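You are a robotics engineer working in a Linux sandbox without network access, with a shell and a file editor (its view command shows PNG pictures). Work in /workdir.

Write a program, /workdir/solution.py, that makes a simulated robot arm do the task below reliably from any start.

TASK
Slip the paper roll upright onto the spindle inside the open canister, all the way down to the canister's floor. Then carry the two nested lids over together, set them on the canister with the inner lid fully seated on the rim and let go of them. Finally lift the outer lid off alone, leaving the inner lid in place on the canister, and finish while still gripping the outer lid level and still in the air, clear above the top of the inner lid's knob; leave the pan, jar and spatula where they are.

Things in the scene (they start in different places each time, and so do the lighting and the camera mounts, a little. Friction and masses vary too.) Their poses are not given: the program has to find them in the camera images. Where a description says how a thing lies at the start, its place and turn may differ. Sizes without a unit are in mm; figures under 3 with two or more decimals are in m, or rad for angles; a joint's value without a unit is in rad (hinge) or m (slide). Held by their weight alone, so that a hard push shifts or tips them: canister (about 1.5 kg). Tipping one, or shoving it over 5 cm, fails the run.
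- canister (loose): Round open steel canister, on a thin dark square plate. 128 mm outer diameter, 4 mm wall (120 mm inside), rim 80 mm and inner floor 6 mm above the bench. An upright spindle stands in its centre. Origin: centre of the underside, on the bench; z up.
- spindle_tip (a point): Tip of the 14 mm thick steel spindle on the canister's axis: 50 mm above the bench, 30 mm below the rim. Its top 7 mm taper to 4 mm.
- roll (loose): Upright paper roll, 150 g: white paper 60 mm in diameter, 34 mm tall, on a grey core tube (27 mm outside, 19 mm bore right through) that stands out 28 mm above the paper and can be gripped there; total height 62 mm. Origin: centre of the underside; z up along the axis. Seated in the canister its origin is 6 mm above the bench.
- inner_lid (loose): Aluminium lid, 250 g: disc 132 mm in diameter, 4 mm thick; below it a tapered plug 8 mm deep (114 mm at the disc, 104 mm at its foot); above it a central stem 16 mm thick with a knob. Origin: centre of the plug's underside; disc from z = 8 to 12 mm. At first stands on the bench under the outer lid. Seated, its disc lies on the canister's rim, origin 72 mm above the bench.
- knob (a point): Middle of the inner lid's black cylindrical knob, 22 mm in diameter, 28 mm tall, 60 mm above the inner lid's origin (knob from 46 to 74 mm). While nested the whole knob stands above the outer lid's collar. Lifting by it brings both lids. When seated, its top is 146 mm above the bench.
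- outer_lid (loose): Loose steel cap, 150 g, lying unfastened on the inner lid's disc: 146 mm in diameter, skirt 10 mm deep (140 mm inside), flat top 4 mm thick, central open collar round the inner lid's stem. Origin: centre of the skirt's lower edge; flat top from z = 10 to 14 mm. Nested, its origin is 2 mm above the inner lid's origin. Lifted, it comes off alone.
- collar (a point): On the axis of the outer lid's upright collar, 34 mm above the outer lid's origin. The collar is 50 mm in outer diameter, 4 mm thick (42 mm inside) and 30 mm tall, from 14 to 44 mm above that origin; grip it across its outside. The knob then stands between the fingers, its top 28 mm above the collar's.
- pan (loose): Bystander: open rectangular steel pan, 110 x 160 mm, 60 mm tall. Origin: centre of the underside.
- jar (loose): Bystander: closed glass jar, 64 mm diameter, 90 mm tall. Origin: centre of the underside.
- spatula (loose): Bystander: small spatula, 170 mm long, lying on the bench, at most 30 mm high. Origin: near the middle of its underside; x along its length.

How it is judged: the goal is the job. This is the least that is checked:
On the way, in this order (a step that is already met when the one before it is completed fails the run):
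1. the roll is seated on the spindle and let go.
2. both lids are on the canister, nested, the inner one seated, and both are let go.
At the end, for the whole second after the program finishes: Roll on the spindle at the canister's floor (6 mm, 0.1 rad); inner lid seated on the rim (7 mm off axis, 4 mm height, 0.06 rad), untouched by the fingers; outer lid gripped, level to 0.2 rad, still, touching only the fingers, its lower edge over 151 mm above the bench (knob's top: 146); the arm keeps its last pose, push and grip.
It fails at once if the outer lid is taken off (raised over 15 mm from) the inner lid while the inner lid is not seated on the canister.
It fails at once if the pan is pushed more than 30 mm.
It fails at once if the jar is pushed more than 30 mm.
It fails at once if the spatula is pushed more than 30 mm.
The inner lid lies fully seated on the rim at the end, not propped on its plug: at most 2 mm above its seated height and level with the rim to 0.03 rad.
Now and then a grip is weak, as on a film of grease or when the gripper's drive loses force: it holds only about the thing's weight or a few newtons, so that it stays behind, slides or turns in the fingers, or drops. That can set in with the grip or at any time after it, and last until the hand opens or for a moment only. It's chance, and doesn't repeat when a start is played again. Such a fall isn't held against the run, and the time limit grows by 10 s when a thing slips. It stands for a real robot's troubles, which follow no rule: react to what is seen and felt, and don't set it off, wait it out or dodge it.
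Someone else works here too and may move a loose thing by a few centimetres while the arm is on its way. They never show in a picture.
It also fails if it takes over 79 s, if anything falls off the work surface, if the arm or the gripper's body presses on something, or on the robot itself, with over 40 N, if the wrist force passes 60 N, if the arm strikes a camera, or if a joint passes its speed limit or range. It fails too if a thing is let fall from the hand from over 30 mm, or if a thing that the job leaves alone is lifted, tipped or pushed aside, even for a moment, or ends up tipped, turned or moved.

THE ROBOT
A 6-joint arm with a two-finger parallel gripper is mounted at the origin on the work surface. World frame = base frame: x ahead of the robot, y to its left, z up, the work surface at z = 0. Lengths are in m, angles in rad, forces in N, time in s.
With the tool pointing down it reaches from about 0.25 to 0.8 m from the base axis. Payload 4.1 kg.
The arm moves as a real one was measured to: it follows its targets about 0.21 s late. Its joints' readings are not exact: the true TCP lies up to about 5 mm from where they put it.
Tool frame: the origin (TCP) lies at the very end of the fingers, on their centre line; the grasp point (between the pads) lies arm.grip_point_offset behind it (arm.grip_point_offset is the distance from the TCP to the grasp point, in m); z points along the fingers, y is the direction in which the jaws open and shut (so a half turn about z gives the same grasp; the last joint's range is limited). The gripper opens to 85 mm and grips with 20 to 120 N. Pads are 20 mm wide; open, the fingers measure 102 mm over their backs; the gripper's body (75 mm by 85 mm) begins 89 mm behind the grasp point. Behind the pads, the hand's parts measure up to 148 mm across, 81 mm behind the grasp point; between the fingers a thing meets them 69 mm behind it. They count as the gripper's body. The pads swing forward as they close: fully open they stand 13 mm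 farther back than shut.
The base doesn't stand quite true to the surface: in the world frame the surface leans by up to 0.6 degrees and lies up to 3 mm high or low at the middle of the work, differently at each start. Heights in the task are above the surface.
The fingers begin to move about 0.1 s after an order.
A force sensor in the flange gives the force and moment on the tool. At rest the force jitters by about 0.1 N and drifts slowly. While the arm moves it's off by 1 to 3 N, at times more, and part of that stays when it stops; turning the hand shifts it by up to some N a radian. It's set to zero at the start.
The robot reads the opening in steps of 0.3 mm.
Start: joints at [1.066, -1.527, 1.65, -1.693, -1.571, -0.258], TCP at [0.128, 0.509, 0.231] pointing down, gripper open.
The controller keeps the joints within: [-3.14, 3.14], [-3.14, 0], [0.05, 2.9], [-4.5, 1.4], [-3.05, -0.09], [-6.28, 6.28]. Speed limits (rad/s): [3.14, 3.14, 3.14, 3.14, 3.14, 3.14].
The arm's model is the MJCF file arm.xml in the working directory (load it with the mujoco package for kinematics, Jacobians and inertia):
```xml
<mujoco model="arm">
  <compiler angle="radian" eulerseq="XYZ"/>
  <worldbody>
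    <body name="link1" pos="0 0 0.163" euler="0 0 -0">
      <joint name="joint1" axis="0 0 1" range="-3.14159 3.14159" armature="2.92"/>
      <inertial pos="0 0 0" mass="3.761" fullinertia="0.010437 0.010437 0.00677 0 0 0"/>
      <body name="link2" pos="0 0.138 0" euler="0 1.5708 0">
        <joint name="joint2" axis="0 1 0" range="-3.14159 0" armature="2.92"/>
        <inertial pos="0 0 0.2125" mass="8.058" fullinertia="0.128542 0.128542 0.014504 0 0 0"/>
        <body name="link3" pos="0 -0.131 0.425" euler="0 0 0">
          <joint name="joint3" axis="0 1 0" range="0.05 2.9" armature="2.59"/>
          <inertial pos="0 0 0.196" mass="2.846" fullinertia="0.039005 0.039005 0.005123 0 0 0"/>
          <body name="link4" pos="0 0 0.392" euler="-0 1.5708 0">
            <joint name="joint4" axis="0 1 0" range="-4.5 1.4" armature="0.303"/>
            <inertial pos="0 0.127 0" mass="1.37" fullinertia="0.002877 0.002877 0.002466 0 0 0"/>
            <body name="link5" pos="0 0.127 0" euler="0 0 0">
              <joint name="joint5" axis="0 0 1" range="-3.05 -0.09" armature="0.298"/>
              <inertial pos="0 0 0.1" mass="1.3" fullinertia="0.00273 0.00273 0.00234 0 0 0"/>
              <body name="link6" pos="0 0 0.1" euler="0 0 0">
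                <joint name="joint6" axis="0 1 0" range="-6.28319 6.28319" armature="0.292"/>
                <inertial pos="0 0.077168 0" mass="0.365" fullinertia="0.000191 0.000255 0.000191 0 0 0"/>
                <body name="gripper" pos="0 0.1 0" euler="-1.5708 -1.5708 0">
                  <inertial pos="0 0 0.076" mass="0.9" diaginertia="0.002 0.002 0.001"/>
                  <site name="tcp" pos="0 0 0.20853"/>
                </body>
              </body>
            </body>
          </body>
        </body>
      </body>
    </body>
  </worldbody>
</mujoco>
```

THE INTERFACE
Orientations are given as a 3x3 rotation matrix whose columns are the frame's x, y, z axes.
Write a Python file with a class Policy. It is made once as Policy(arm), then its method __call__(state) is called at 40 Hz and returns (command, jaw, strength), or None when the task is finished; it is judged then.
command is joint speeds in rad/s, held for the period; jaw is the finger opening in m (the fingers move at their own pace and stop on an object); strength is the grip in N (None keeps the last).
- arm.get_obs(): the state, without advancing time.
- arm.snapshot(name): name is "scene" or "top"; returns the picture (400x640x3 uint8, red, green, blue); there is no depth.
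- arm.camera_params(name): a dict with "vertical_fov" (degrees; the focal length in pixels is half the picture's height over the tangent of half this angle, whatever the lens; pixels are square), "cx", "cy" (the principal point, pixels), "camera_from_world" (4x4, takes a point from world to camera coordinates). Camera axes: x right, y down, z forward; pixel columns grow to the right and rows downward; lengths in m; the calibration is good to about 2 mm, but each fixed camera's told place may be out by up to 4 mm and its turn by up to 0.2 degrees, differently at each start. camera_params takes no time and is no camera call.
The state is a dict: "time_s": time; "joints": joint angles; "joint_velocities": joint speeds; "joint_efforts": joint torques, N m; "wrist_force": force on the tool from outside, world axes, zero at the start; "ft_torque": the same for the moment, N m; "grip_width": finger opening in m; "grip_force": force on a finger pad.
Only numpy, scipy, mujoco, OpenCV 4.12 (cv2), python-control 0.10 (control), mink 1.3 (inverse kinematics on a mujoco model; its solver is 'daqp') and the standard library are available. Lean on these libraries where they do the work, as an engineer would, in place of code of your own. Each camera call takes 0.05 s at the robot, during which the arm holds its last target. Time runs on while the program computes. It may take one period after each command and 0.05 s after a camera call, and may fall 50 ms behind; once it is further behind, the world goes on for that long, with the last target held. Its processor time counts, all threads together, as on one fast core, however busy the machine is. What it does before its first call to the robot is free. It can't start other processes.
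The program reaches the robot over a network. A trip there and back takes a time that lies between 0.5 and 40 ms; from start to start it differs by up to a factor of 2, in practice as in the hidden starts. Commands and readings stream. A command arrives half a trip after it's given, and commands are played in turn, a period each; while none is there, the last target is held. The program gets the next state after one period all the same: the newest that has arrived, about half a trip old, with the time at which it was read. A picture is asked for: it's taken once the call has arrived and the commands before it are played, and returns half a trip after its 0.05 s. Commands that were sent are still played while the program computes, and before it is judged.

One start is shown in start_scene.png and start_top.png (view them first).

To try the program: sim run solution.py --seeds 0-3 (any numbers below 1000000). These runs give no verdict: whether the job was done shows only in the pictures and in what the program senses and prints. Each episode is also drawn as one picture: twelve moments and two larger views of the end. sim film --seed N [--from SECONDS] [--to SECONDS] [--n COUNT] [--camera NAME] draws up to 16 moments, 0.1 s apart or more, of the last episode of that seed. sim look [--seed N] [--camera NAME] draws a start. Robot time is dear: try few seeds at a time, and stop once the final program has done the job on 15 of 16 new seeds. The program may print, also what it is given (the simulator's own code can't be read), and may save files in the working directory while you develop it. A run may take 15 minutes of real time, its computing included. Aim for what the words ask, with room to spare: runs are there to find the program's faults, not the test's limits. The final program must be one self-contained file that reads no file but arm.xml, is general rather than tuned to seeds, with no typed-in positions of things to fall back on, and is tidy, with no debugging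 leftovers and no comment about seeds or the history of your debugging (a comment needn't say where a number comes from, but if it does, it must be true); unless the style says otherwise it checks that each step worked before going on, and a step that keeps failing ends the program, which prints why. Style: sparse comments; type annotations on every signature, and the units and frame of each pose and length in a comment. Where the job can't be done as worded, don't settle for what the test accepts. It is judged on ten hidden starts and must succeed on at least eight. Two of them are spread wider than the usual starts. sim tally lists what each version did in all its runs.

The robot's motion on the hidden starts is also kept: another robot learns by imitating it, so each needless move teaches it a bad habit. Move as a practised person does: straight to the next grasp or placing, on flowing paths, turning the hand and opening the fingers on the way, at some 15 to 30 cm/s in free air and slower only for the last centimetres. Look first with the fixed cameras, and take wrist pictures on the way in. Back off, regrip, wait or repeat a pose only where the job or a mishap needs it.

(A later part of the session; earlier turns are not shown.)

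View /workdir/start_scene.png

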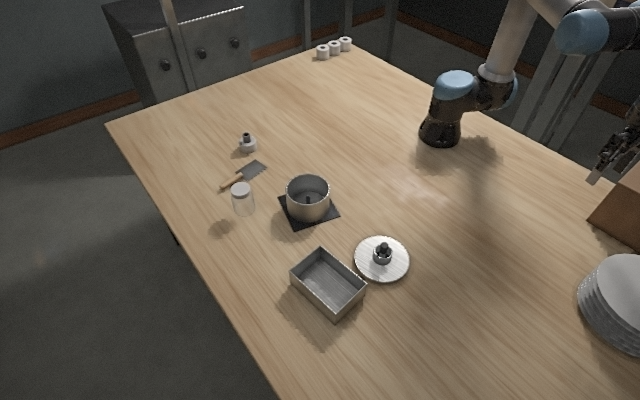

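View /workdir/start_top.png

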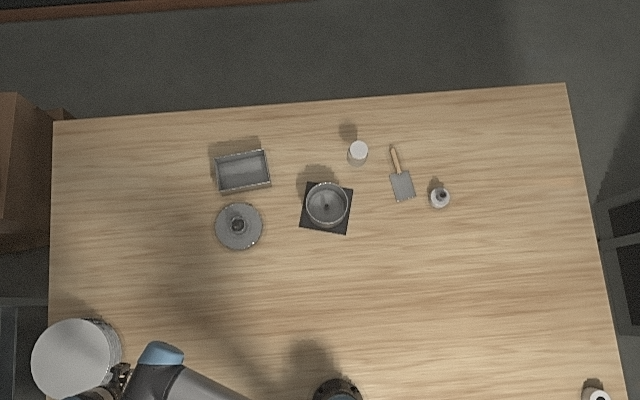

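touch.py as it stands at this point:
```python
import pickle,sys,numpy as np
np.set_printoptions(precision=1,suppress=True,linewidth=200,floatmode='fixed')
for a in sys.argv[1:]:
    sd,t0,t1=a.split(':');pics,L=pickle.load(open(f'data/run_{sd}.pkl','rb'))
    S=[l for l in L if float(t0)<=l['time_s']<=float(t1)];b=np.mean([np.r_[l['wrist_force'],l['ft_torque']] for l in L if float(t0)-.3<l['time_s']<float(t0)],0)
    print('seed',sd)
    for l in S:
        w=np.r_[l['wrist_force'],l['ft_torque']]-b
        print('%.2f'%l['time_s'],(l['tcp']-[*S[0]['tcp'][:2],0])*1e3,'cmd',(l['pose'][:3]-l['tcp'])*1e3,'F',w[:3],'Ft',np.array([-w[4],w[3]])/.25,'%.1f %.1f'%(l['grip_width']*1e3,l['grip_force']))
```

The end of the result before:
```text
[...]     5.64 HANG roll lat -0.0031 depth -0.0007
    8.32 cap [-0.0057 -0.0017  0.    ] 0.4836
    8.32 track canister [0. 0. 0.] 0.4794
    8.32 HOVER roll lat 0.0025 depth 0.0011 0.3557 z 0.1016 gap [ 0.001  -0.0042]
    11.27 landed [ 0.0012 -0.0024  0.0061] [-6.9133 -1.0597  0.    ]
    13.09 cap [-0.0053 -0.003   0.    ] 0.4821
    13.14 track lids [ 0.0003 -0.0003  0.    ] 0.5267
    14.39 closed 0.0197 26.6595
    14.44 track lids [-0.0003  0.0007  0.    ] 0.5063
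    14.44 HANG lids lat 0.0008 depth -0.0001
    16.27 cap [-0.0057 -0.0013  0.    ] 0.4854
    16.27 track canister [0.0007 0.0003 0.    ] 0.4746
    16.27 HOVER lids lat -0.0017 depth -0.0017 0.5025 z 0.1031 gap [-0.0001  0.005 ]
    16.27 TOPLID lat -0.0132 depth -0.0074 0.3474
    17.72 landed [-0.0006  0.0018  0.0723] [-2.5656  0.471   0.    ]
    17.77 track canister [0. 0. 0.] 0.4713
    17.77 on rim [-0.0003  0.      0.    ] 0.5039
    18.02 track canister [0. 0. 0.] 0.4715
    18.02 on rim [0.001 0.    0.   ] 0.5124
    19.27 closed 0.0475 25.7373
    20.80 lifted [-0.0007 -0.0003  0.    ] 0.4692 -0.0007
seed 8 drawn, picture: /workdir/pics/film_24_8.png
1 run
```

```bash
cd /workdir; python touch.py 3:13.2:14.3 3:20.6:21.6 2:12.7:13.6 2:20.8:21.7 | cut -c1-130; cat > capcal.py <<'E'
import pickle,sys,numpy as np,solution as S
S.dbg=lambda*a:None
np.set_printoptions(precision=1,suppress=True)
def V(p,prev=None):
    m=S.Motion(p['obs']['joints']-0.05*p['obs']['joint_velocities']);return S.View(p['im'],p['par'],m.arm_pose(p['obs']['grip_width']))
D=[]
for sd in sys.argv[1:]:
    pics,L=pickle.load(open(f'data/run_{sd}.pkl','rb'))
    for i,p in enumerate(pics):
        if p.get('rec',[0])[0]=='grasp':
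            t=[q for q in pics[:i] if q['name']=='top'][-1];v=V(t);v.blockers=v.blockers[:0]
            D.append((sd,v,p['rec'][1]-V(p).arm.tcp,np.cross([0,0,1],p['rec'][2])))
for r in (.035,.037):
  for z in (.046,.04,.034,.028):
    F=[S.fit([v],lambda e,t:S.ring(r,z,48,(0,0,1)),v.arm.wrist,.018) for _,v,_,_ in D]
    E=np.array([f.origin-d[1].arm.wrist for f,d in zip(F,D)])
    res=np.array([(d[2]-e)@d[3] for d,e in zip(D,E)])*1e3
    print(r,z,'score %.3f'%np.mean([f.score for f in F]),'mean',E.mean(0)[:2]*1e3,'res %.2f %.2f'%(res.mean(),res.std()),res)
E
python capcal.py 1 2 3 7 8
```

```text
seed 3
13.22 [ 0.0  0.0 56.3] cmd [-0.0 -0.0 -0.3] F [-0.2 -0.3  0.3] Ft [0.0 0.0] 31.5 0.0
13.24 [ 0.0 -0.0 56.2] cmd [-0.0 -0.0 -0.2] F [-0.5  0.4  1.8] Ft [-1.2  0.9] 27.8 1.0
13.27 [-0.1  0.0 56.2] cmd [ 0.1 -0.0 -0.2] F [ 0.4 -0.7  0.4] Ft [ 0.4 -0.3] 24.1 0.0
13.29 [-0.1  0.0 56.1] cmd [ 0.1 -0.0 -0.1] F [ 1.9 -1.1  8.4] Ft [ 1.6 -0.1] 20.3 13.0
13.32 [ 0.1 -0.1 56.3] cmd [-0.1  0.1 -0.3] F [-0.0  0.1  3.7] Ft [-0.3  0.5] 19.3 26.4
13.34 [ 0.1 -0.1 56.3] cmd [-0.1  0.1 -0.3] F [-0.9  0.7  3.8] Ft [-0.8  0.8] 19.3 26.4
13.37 [ 0.1 -0.1 56.3] cmd [-0.1  0.1 -0.3] F [-0.9  0.9  3.9] Ft [-0.8  1.0] 19.3 26.5
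13.44 [ 0.1 -0.1 56.3] cmd [-0.1  0.1 -0.1] F [-0.7  0.9  4.2] Ft [-0.9  1.1] 19.3 26.5
13.47 [ 0.1 -0.1 56.3] cmd [-0.1  0.1  0.2] F [-0.8  0.9  4.3] Ft [-0.9  1.2] 19.3 26.5
13.49 [ 0.1 -0.1 56.3] cmd [-0.1  0.1  0.7] F [-0.3  0.3  2.8] Ft [-0.3  0.2] 19.3 26.4
13.52 [ 0.1 -0.1 56.3] cmd [-0.1  0.1  1.4] F [-0.6  0.2  3.1] Ft [-0.3  0.4] 19.3 26.5
13.54 [ 0.1 -0.1 56.3] cmd [-0.1  0.1  2.4] F [-0.4  0.2  2.0] Ft [-0.0  0.1] 19.3 26.4
13.57 [ 0.1 -0.1 56.3] cmd [-0.1  0.1  3.7] F [ 0.1 -0.3 -0.1] Ft [ 0.6 -0.6] 19.3 25.8
13.59 [ 0.0 -0.0 56.4] cmd [-0.0  0.0  5.4] F [ 0.4 -0.4 -1.6] Ft [ 0.6 -0.4] 20.7 12.6
13.62 [ 0.0  0.0 56.5] cmd [-0.0 -0.0  7.3] F [ 0.4 -0.5 -1.2] Ft [ 0.8 -0.5] 20.7 11.3
13.64 [-0.0  0.0 56.8] cmd [-0.0 -0.0  9.3] F [ 0.9 -0.2 -0.9] Ft [ 0.8 -0.5] 20.7 11.2
13.67 [-0.0  0.0 57.2] cmd [ 0.0 -0.0 11.7] F [ 0.6 -0.3 -1.1] Ft [ 0.8 -0.5] 20.7 11.0
13.69 [-0.0  0.1 57.8] cmd [ 0.0 -0.0 -0.0] F [ 0.3 -0.5 -1.0] Ft [ 0.8 -0.5] 20.7 10.7
13.72 [-0.0  0.1 58.6] cmd [ 0.0 -0.0 -0.9] F [ 0.3 -0.7 -1.4] Ft [ 0.8 -0.5] 20.7 10.3
13.74 [-0.0  0.1 59.7] cmd [ 0.0 -0.0 -1.9] F [ 0.0 -0.6 -0.7] Ft [ 0.5 -0.3] 20.7 9.8
13.77 [-0.0 -0.0 60.5] cmd [-0.1  0.1 -2.8] F [-1.7  0.0  1.1] Ft [-1.0  0.7] 20.7 9.2
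13.79 [ 0.1 -0.1 60.9] cmd [-0.2  0.2 -3.3] F [-1.0  0.2  0.6] Ft [-0.7  0.5] 20.3 10.6
13.82 [ 0.1 -0.1 60.8] cmd [-0.2  0.2 -3.2] F [-0.8 -0.1  2.0] Ft [-0.7  0.5] 20.3 12.2
13.84 [ 0.1 -0.1 60.6] cmd [-0.2  0.2 -3.1] F [-0.6 -0.1  1.5] Ft [-0.4  0.2] 20.3 12.8
13.87 [ 0.1 -0.1 60.2] cmd [-0.2  0.2 -2.8] F [-0.3 -0.3  1.3] Ft [-0.0 -0.0] 20.3 13.1
13.89 [ 0.1 -0.1 59.9] cmd [-0.2  0.1 -2.5] F [-0.1 -0.5  1.4] Ft [ 0.3 -0.2] 20.3 13.4
13.92 [ 0.1 -0.1 59.5] cmd [-0.2  0.1 -2.3] F [ 0.2 -0.3  1.5] Ft [ 0.5 -0.3] 20.3 13.6
13.94 [ 0.0 -0.1 59.2] cmd [-0.1  0.1 -2.1] F [ 0.1 -0.4  1.5] Ft [ 0.6 -0.4] 20.3 13.9
13.97 [ 0.0 -0.1 58.9] cmd [-0.1  0.1 -1.9] F [ 0.4 -0.5  1.5] Ft [ 0.7 -0.4] 20.3 14.1
13.99 [ 0.0 -0.1 58.7] cmd [-0.1  0.1 -1.7] F [ 0.3 -0.5  1.8] Ft [ 0.7 -0.4] 20.3 14.2
14.02 [ 0.0 -0.1 58.5] cmd [-0.1  0.1 -1.6] F [ 0.4 -0.3  1.8] Ft [ 0.7 -0.4] 20.3 14.4
14.04 [ 0.0 -0.1 58.3] cmd [-0.1  0.1 -1.5] F [ 0.3 -0.3  1.7] Ft [ 0.7 -0.4] 20.3 14.5
14.07 [ 0.0 -0.1 58.1] cmd [-0.1  0.1 -1.4] F [ 0.1 -0.2  1.7] Ft [ 0.6 -0.4] 20.3 14.6
14.09 [ 0.0 -0.1 57.9] cmd [-0.1  0.1 -1.3] F [-0.0 -0.2  1.6] Ft [ 0.6 -0.4] 20.3 14.8
14.12 [ 0.0 -0.1 57.8] cmd [-0.1  0.1 -1.2] F [ 0.2 -0.0  1.7] Ft [ 0.5 -0.3] 20.3 14.9
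14.14 [ 0.0 -0.1 57.6] cmd [-0.1  0.1 -1.1] F [ 0.0 -0.3  1.7] Ft [ 0.5 -0.3] 20.3 14.9
14.17 [ 0.0 -0.1 57.5] cmd [-0.1  0.0 -1.1] F [ 0.0 -0.1  1.7] Ft [ 0.4 -0.2] 20.3 15.0
14.19 [ 0.0 -0.1 57.3] cmd [-0.1  0.1 -1.0] F [ 0.1 -0.1  1.8] Ft [ 0.4 -0.2] 20.3 15.1
14.22 [ 0.0 -0.1 57.2] cmd [-0.1  0.1 -0.9] F [-0.1  0.1  1.8] Ft [ 0.3 -0.2] 20.3 15.2
14.24 [ 0.0 -0.1 57.1] cmd [-0.1  0.1 -0.8] F [ 0.0 -0.1  1.5] Ft [ 0.3 -0.1] 20.3 15.2
14.27 [ 0.0 -0.1 57.0] cmd [-0.1  0.1 -0.7] F [-0.3  0.1  1.7] Ft [ 0.2 -0.1] 20.3 15.3
14.29 [ 0.0 -0.1 56.9] cmd [-0.1  0.1 -0.6] F [ 0.1 -0.0  1.6] Ft [ 0.1 -0.1] 20.3 15.3
seed 3
20.60 [ 0.0  0.0 98.7] cmd [ 0.2  0.2 -1.7] F [ 0.2 -0.1  0.2] Ft [0.0 0.0] 71.9 0.0
20.62 [ 0.0  0.0 98.4] cmd [ 0.2  0.1 -1.4] F [ 0.3 -0.2 -0.3] Ft [ 0.0 -0.0] 69.5 0.0
20.65 [ 0.1  0.1 98.1] cmd [ 0.2  0.1 -1.1] F [ 0.2 -0.1  0.1] Ft [ 0.0 -0.0] 66.1 0.0
20.68 [ 0.1  0.1 97.9] cmd [ 0.1  0.1 -0.9] F [ 0.1 -0.1  0.2] Ft [ 0.0 -0.0] 62.4 0.0
20.70 [ 0.1  0.1 97.7] cmd [ 0.1  0.1 -0.7] F [-0.1 -0.2  0.3] Ft [0.0 0.0] 58.6 0.0
20.73 [ 0.2  0.1 97.6] cmd [ 0.1  0.1 -0.6] F [-0.1 -0.0  0.4] Ft [0.0 0.0] 54.9 0.0
20.75 [ 0.1  0.2 97.4] cmd [ 0.1 -0.0 -0.4] F [0.1 0.4 0.5] Ft [0.1 0.3] 51.2 0.0
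20.77 [ 0.3  0.1 97.5] cmd [-0.1  0.1 -0.5] F [-6.1  0.3 25.5] Ft [-6.8  1.0] 47.8 23.7
20.80 [ 0.6  0.0 97.8] cmd [-0.4  0.1 -0.8] F [-1.4  0.3  8.0] Ft [-1.7  0.2] 47.5 26.0
20.82 [ 0.6  0.1 97.8] cmd [-0.4  0.1 -0.8] F [-1.3  0.1  8.6] Ft [-1.6 -0.1] 47.5 26.0
20.85 [ 0.6  0.0 97.8] cmd [-0.4  0.1 -0.7] F [-1.7 -0.1  9.2] Ft [-2.1 -0.0] 47.5 26.1
20.88 [ 0.6  0.0 97.8] cmd [-0.4  0.1 -0.4] F [-1.7  0.1  9.7] Ft [-2.4  0.0] 47.5 26.1
20.90 [ 0.6  0.0 97.8] cmd [-0.4  0.1 -0.1] F [-1.9 -0.2  9.5] Ft [-2.6  0.0] 47.5 26.1
20.93 [ 0.6  0.0 97.8] cmd [-0.4  0.1  0.5] F [-1.7 -0.0  9.7] Ft [-2.5 -0.0] 47.5 26.1
20.95 [ 0.6  0.0 97.8] cmd [-0.4  0.1  1.2] F [-1.7 -0.1  9.1] Ft [-2.3 -0.0] 47.5 26.1
20.98 [ 0.5  0.1 97.7] cmd [-0.3  0.1  2.3] F [ 0.1 -0.1  0.1] Ft [0.4 0.2] 47.5 21.0
21.00 [ 0.4  0.1 97.6] cmd [-0.1  0.0  3.6] F [-0.0 -0.0  0.5] Ft [ 0.0 -0.2] 47.5 20.7
21.02 [ 0.3  0.2 97.6] cmd [-0.0  0.0  5.1] F [ 0.1  0.2 -1.0] Ft [ 0.3 -0.1] 47.5 20.7
21.05 [ 0.2  0.2 97.7] cmd [0.0 0.0 6.7] F [ 0.1 -0.1 -0.9] Ft [ 0.1 -0.1] 48.5 5.2
21.07 [ 0.2  0.2 97.9] cmd [0.1 0.0 8.4] F [ 0.1 -0.1 -0.4] Ft [ 0.3 -0.2] 48.5 2.6
21.10 [ 0.2  0.2 98.4] cmd [ 0.0 -0.0 -0.2] F [ 0.1 -0.2 -0.3] Ft [ 0.3 -0.2] 48.5 2.5
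21.12 [ 0.2  0.2 99.0] cmd [ 0.1  0.0 -0.8] F [ 0.4  0.0 -0.5] Ft [ 0.3 -0.2] 48.5 2.5
21.15 [ 0.2  0.2 99.7] cmd [ 0.1  0.0 -1.6] F [ 0.0 -0.1 -0.2] Ft [ 0.1 -0.1] 48.5 3.2
21.18 [  0.3   0.2 100.3] cmd [ 0.0  0.0 -2.3] F [ 0.1 -0.1  0.7] Ft [-0.2  0.1] 48.5 3.8
21.20 [  0.4   0.2 100.6] cmd [-0.1  0.0 -2.6] F [0.3 0.1 0.4] Ft [-0.2  0.0] 48.5 4.0
21.23 [  0.4   0.2 100.5] cmd [-0.1  0.0 -2.6] F [-0.0  0.2  1.0] Ft [ 0.1 -0.0] 48.5 4.1
21.25 [  0.4   0.1 100.3] cmd [-0.1  0.0 -2.4] F [ 0.4 -0.4  0.6] Ft [ 0.3 -0.2] 48.5 4.2
21.27 [  0.4   0.1 100.0] cmd [ 0.0  0.0 -2.2] F [ 0.5 -0.3  0.4] Ft [ 0.4 -0.3] 48.5 4.2
21.30 [ 0.4  0.1 99.7] cmd [ 0.1  0.0 -1.9] F [ 0.4 -0.3  0.7] Ft [ 0.4 -0.3] 48.5 4.2
21.32 [ 0.3  0.1 99.4] cmd [ 0.1  0.0 -1.7] F [ 0.6 -0.1  0.6] Ft [ 0.4 -0.3] 48.5 4.3
21.35 [ 0.3  0.1 99.2] cmd [ 0.2 -0.0 -1.5] F [ 0.3 -0.2  0.4] Ft [ 0.4 -0.3] 48.5 4.3
21.38 [ 0.3  0.1 98.9] cmd [ 0.2 -0.0 -1.4] F [ 0.3 -0.4  0.6] Ft [ 0.3 -0.2] 48.5 4.3
21.40 [ 0.4  0.1 98.7] cmd [ 0.2 -0.0 -1.2] F [ 0.2 -0.4  0.8] Ft [ 0.1 -0.1] 48.5 4.4
21.43 [ 0.4  0.1 98.5] cmd [ 0.2 -0.0 -1.1] F [ 0.3 -0.2  0.7] Ft [-0.0 -0.0] 48.5 4.4
21.45 [ 0.4  0.1 98.4] cmd [ 0.2 -0.0 -1.0] F [-0.1  0.1  0.7] Ft [-0.2  0.1] 48.5 4.4
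21.48 [ 0.4  0.2 98.2] cmd [ 0.2 -0.0 -0.9] F [-0.1  0.3  0.7] Ft [-0.3  0.1] 48.5 4.4
21.50 [ 0.4  0.2 98.1] cmd [ 0.2 -0.0 -0.9] F [-0.1  0.1  0.6] Ft [-0.3  0.1] 48.5 4.4
21.52 [ 0.4  0.2 98.0] cmd [ 0.2 -0.0 -0.8] F [ 0.1 -0.1  0.5] Ft [-0.3  0.1] 48.5 4.5
21.55 [ 0.5  0.2 97.9] cmd [ 0.1 -0.0 -0.7] F [-0.2  0.1  0.6] Ft [-0.3  0.1] 48.5 4.5
21.57 [ 0.5  0.2 97.8] cmd [ 0.1 -0.0 -0.7] F [-0.2  0.2  0.6] Ft [-0.3  0.1] 48.5 4.5
21.60 [ 0.5  0.2 97.7] cmd [ 0.1 -0.0 -0.6] F [-0.3  0.2  0.7] Ft [-0.3  0.1] 48.5 4.5
seed 2
12.70 [ 0.0  0.0 56.2] cmd [ 0.1 -0.1 -0.2] F [-0.6  0.1  1.6] Ft [-0.9  0.6] 24.1 0.7
12.72 [ 0.0 -0.0 56.1] cmd [ 0.0 -0.0 -0.1] F [ 2.1 -1.0  8.9] Ft [ 1.0 -0.4] 20.3 13.7
12.75 [ 0.2 -0.1 56.4] cmd [-0.1  0.1 -0.4] F [0.2 0.3 3.3] Ft [-0.5  0.2] 19.3 26.7
12.78 [ 0.2 -0.1 56.3] cmd [-0.1  0.1 -0.3] F [-0.5  0.6  3.4] Ft [-0.7  0.5] 19.3 26.7
12.80 [ 0.2 -0.1 56.3] cmd [-0.1  0.1 -0.3] F [-0.4  0.7  3.6] Ft [-0.8  0.6] 19.3 26.7
12.88 [ 0.2 -0.1 56.4] cmd [-0.1  0.1 -0.1] F [-0.7  0.5  3.8] Ft [-0.9  0.7] 19.3 26.7
12.90 [ 0.2 -0.1 56.3] cmd [-0.1  0.1  0.2] F [-0.7  0.7  3.9] Ft [-0.9  0.7] 19.3 26.7
12.93 [ 0.2 -0.1 56.3] cmd [-0.1  0.1  0.7] F [-0.2  0.2  2.8] Ft [-0.1  0.2] 19.3 26.7
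12.95 [ 0.2 -0.1 56.3] cmd [-0.1  0.1  1.4] F [-0.2  0.1  2.8] Ft [-0.2  0.3] 19.3 26.7
12.97 [ 0.2 -0.1 56.3] cmd [-0.1  0.1  2.4] F [-0.1  0.1  2.0] Ft [ 0.2 -0.0] 19.3 26.6
13.00 [ 0.2 -0.1 56.3] cmd [-0.1  0.1  3.7] F [ 0.9 -0.5  0.2] Ft [ 0.9 -0.5] 19.3 26.5
13.03 [ 0.1 -0.1 56.4] cmd [-0.1  0.0  5.3] F [ 0.8 -0.4 -1.6] Ft [ 1.0 -0.6] 19.3 26.3
13.05 [ 0.0 -0.0 56.5] cmd [ 0.0 -0.0  7.3] F [ 0.7 -0.0 -2.7] Ft [ 0.7 -0.4] 19.3 26.2
13.07 [-0.0  0.0 56.7] cmd [ 0.1 -0.1  9.4] F [ 0.7 -0.5 -2.5] Ft [ 0.7 -0.4] 19.3 26.1
13.10 [-0.1  0.0 57.1] cmd [ 0.1 -0.1 11.8] F [ 0.7 -0.1 -2.6] Ft [ 0.8 -0.5] 19.3 25.8
13.12 [-0.1  0.1 57.7] cmd [ 0.2 -0.1 14.3] F [ 0.6 -0.1 -2.6] Ft [ 0.8 -0.5] 19.3 25.4
13.15 [-0.1  0.1 58.5] cmd [ 0.2 -0.1 17.0] F [ 0.8 -0.3 -2.7] Ft [ 0.8 -0.4] 19.3 24.8
13.18 [-0.1  0.1 59.5] cmd [ 0.2 -0.1 19.8] F [ 0.5 -0.3 -2.9] Ft [ 0.8 -0.5] 19.3 24.5
13.20 [-0.1  0.1 60.8] cmd [ 0.2 -0.1 22.7] F [ 0.6 -0.2 -3.4] Ft [ 0.8 -0.4] 19.3 24.5
13.22 [-0.1  0.1 62.4] cmd [ 0.2 -0.1 25.6] F [ 0.6 -0.2 -3.4] Ft [ 0.8 -0.5] 19.0 24.5
13.25 [-0.1  0.1 64.3] cmd [ 0.2 -0.1 28.4] F [ 0.5  0.5 -2.8] Ft [ 0.9 -0.5] 19.0 24.5
13.28 [-0.1  0.1 66.5] cmd [ 0.2 -0.1 31.2] F [ 0.9  0.7 -3.1] Ft [ 0.9 -0.5] 18.6 24.4
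13.30 [-0.1  0.1 69.0] cmd [ 0.2 -0.1 33.9] F [ 0.1  0.6 -2.6] Ft [ 0.7 -0.3] 17.3 19.5
13.32 [-0.1  0.0 71.9] cmd [ 0.1 -0.1 31.1] F [ 0.4  0.3 -1.5] Ft [ 0.4 -0.2] 11.2 0.0
13.35 [-0.0 -0.0 75.1] cmd [ 0.1 -0.0 27.9] F [ 0.3 -0.0 -2.2] Ft [ 0.4 -0.3] 5.1 0.0
13.38 [ 0.0 -0.0 78.6] cmd [ 0.0 -0.0 24.4] F [ 0.7 -0.2 -1.6] Ft [ 0.4 -0.2] 1.0 0.0
13.40 [ 0.1 -0.1 82.1] cmd [-0.1  0.1 20.8] F [ 0.4 -0.2 -0.4] Ft [ 0.4 -0.2] 0.0 0.0
13.43 [ 0.2 -0.2 85.6] cmd [-0.2  0.1 17.3] F [ 0.1 -0.2  0.0] Ft [ 0.4 -0.2] 0.0 0.0
13.45 [ 0.3 -0.3 88.7] cmd [-0.3  0.2 14.2] F [-0.2 -0.0  0.3] Ft [ 0.4 -0.3] 2.4 0.0
13.47 [ 0.4 -0.3 91.4] cmd [-0.3  0.2 11.6] F [0.6 0.1 0.1] Ft [ 0.4 -0.2] 6.1 0.0
13.50 [ 0.4 -0.3 93.6] cmd [-0.3  0.2  9.3] F [ 0.4 -0.0  0.2] Ft [ 0.4 -0.2] 9.8 0.0
13.53 [ 0.4 -0.3 95.5] cmd [-0.3  0.2  7.5] F [ 0.4  0.2 -0.0] Ft [ 0.4 -0.2] 13.6 0.0
13.55 [ 0.4 -0.3 97.0] cmd [-0.3  0.2  6.0] F [ 0.0  0.1 -0.3] Ft [ 0.4 -0.2] 17.3 0.0
13.57 [ 0.3 -0.2 98.2] cmd [-0.3  0.2  4.8] F [ 0.2 -0.1 -0.5] Ft [ 0.4 -0.2] 21.0 0.0
13.60 [ 0.3 -0.2 99.1] cmd [-0.2  0.1  3.8] F [ 0.1 -0.3 -0.4] Ft [ 0.4 -0.2] 24.7 0.0
seed 2
20.80 [ 0.0  0.0 97.9] cmd [ 0.2  0.1 -0.9] F [-0.0 -0.3  0.3] Ft [0.0 0.0] 66.1 0.0
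20.82 [ 0.0  0.0 97.7] cmd [ 0.1  0.1 -0.7] F [-0.4 -0.1  0.4] Ft [0.0 0.0] 62.4 0.0
20.85 [ 0.1  0.0 97.6] cmd [ 0.1  0.0 -0.6] F [-0.0 -0.3  0.2] Ft [ 0.0 -0.0] 58.6 0.0
20.88 [ 0.1  0.0 97.5] cmd [ 0.1  0.0 -0.5] F [-2.9  2.0  1.9] Ft [-3.1  2.1] 54.9 1.0
20.90 [ 0.1  0.1 97.4] cmd [ 0.1  0.0 -0.4] F [-0.3 -0.4  0.6] Ft [ 1.6 -0.9] 51.2 1.5
20.93 [ 0.3 -0.0 97.6] cmd [-0.2  0.1 -0.6] F [-0.8 -0.2 10.5] Ft [-0.8 -0.3] 48.8 24.4
20.95 [ 0.5 -0.0 97.8] cmd [-0.3  0.1 -0.8] F [-1.7 -0.1  7.9] Ft [-2.2 -0.0] 48.8 25.8
20.98 [ 0.5 -0.0 97.8] cmd [-0.3  0.1 -0.7] F [-1.9 -0.0  9.1] Ft [-2.2 -0.2] 48.8 25.9
21.00 [ 0.5 -0.0 97.8] cmd [-0.3  0.1 -0.6] F [-2.2 -0.1  9.4] Ft [-2.6 -0.2] 48.8 25.9
21.02 [ 0.5 -0.0 97.8] cmd [-0.3  0.1 -0.4] F [-2.3  0.0  9.6] Ft [-2.8 -0.2] 48.8 26.0
21.05 [ 0.5 -0.0 97.8] cmd [-0.3  0.1 -0.0] F [-2.5  0.0  9.8] Ft [-2.9 -0.2] 48.8 26.0
21.07 [ 0.5 -0.0 97.8] cmd [-0.3  0.1  0.5] F [-2.3 -0.1  9.6] Ft [-2.9 -0.2] 48.8 26.0
21.10 [ 0.5 -0.0 97.8] cmd [-0.3  0.1  1.2] F [-2.1  0.0  9.0] Ft [-2.7 -0.2] 48.8 25.9
21.12 [ 0.5  0.0 97.7] cmd [-0.3  0.1  2.2] F [ 0.7 -0.4  3.2] Ft [ 1.1 -0.3] 48.5 26.2
21.15 [ 0.5  0.0 97.7] cmd [-0.3  0.1  3.5] F [ 0.6 -0.4  2.8] Ft [ 1.0 -0.3] 48.5 26.2
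21.18 [ 0.4  0.0 97.7] cmd [-0.2  0.1  4.9] F [-0.1  0.1 -0.5] Ft [ 0.1 -0.0] 48.8 23.9
21.20 [ 0.2  0.1 97.8] cmd [-0.1  0.0  6.6] F [-0.6 -0.1 -0.7] Ft [-0.1  0.0] 50.5 5.1
21.23 [ 0.1  0.1 98.0] cmd [0.0 0.0 8.4] F [-0.6 -0.1 -0.4] Ft [ 0.1 -0.1] 50.5 3.7
21.25 [ 0.1  0.1 98.4] cmd [ 0.0  0.0 -0.2] F [-0.2 -0.0 -0.6] Ft [ 0.1 -0.1] 50.5 3.6
21.27 [ 0.1  0.1 98.9] cmd [ 0.1 -0.0 -0.7] F [-0.1  0.4 -0.6] Ft [ 0.2 -0.1] 50.5 3.5
21.30 [ 0.1  0.1 99.7] cmd [ 0.1  0.0 -1.5] F [-0.2  0.3 -0.6] Ft [-0.1 -0.0] 50.5 3.4
21.32 [  0.2   0.1 100.3] cmd [-0.0  0.0 -2.2] F [-0.1  0.2  0.9] Ft [-0.2  0.1] 50.5 3.3
21.35 [  0.3   0.1 100.6] cmd [-0.1  0.0 -2.5] F [-0.0  0.0  0.4] Ft [-0.2  0.0] 50.5 3.2
21.38 [  0.3   0.1 100.5] cmd [-0.1  0.0 -2.5] F [0.1 0.2 0.6] Ft [-0.0  0.0] 50.5 3.2
21.40 [  0.3   0.1 100.3] cmd [-0.1  0.0 -2.4] F [ 0.3 -0.3  0.3] Ft [ 0.3 -0.2] 50.5 3.7
21.43 [  0.3   0.1 100.0] cmd [-0.0  0.0 -2.1] F [ 0.4 -0.2  0.5] Ft [ 0.3 -0.2] 50.5 3.9
21.45 [ 0.3  0.0 99.7] cmd [ 0.1  0.0 -1.9] F [ 0.1 -0.5  0.5] Ft [ 0.3 -0.2] 50.5 4.0
21.48 [ 0.2  0.0 99.5] cmd [ 0.1  0.0 -1.7] F [ 0.3 -0.3  0.6] Ft [ 0.3 -0.2] 50.5 4.1
21.50 [ 0.2  0.0 99.2] cmd [ 0.2  0.0 -1.5] F [ 0.5 -0.2  0.6] Ft [ 0.3 -0.2] 50.5 4.1
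21.52 [ 0.2  0.0 99.0] cmd [ 0.2  0.0 -1.4] F [ 0.2 -0.3  0.6] Ft [ 0.2 -0.1] 50.5 4.2
21.55 [ 0.2  0.0 98.8] cmd [ 0.2  0.0 -1.2] F [ 0.3 -0.2  0.6] Ft [ 0.1 -0.1] 50.5 4.2
21.57 [ 0.3  0.1 98.6] cmd [ 0.2  0.0 -1.1] F [-0.2 -0.3  0.5] Ft [-0.0 -0.0] 50.5 4.3
21.60 [ 0.3  0.1 98.4] cmd [ 0.2  0.0 -1.1] F [-0.3 -0.2  0.9] Ft [-0.2  0.0] 50.5 4.3
21.62 [ 0.3  0.1 98.3] cmd [ 0.2  0.0 -1.0] F [-0.2  0.0  0.7] Ft [-0.4  0.1] 50.5 4.3
21.65 [ 0.3  0.1 98.2] cmd [ 0.2 -0.0 -0.9] F [-0.5 -0.2  0.8] Ft [-0.4  0.2] 50.5 4.3
21.68 [ 0.3  0.1 98.0] cmd [ 0.2 -0.0 -0.8] F [-0.2 -0.1  0.8] Ft [-0.4  0.2] 50.5 4.4
21.70 [ 0.4  0.1 97.9] cmd [ 0.1 -0.0 -0.8] F [-0.3 -0.2  1.1] Ft [-0.4  0.2] 50.5 4.4
0.035 0.046 score 0.466 mean [-3.2  2.6] res -1.90 1.50 [-0.5 -4.7 -0.7 -3.4 -2.9 -2.  -1.3 -1.  -0.7 -3.8 -2.4  0.5]
0.035 0.04 score 0.461 mean [-2.   2.2] res -0.88 1.10 [-1.2 -3.1 -1.  -1.  -0.8 -1.9  1.1  1.1 -1.2 -1.4 -0.8 -0.4]
0.035 0.034 score 0.457 mean [-0.9  1.7] res 0.16 1.84 [-2.1 -1.  -1.4  1.   1.8 -1.7  3.2  3.  -1.7  0.9  1.3 -1.4]
0.035 0.028 score 0.452 mean [0.2 1.3] res 1.08 3.07 [-3.3  0.4 -2.   3.3  3.6 -1.4  5.5  4.8 -2.   3.5  3.1 -2.7]
0.037 0.046 score 0.499 mean [-3.2  2.5] res -1.73 2.09 [ 2.1 -4.7 -0.4 -3.7 -3.6 -1.8 -1.3 -1.1 -0.4 -4.3 -2.8  1.3]
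0.037 0.04 score 0.497 mean [-2.1  2.1] res -0.69 1.28 [ 1.4 -3.1 -0.5 -1.4 -1.4 -1.5  0.6  0.8 -0.5 -2.2 -1.   0.5]
0.037 0.034 score 0.495 mean [-0.8  1.7] res 0.33 1.35 [ 0.8 -1.2 -0.9  0.7  1.2 -1.7  2.5  2.8 -0.8 -0.   1.1 -0.4]
0.037 0.028 score 0.492 mean [0.2 1.3] res 1.27 2.26 [-0.1  0.1 -1.   3.   3.4 -1.4  4.6  4.4 -1.3  2.4  2.7 -1.5]
```

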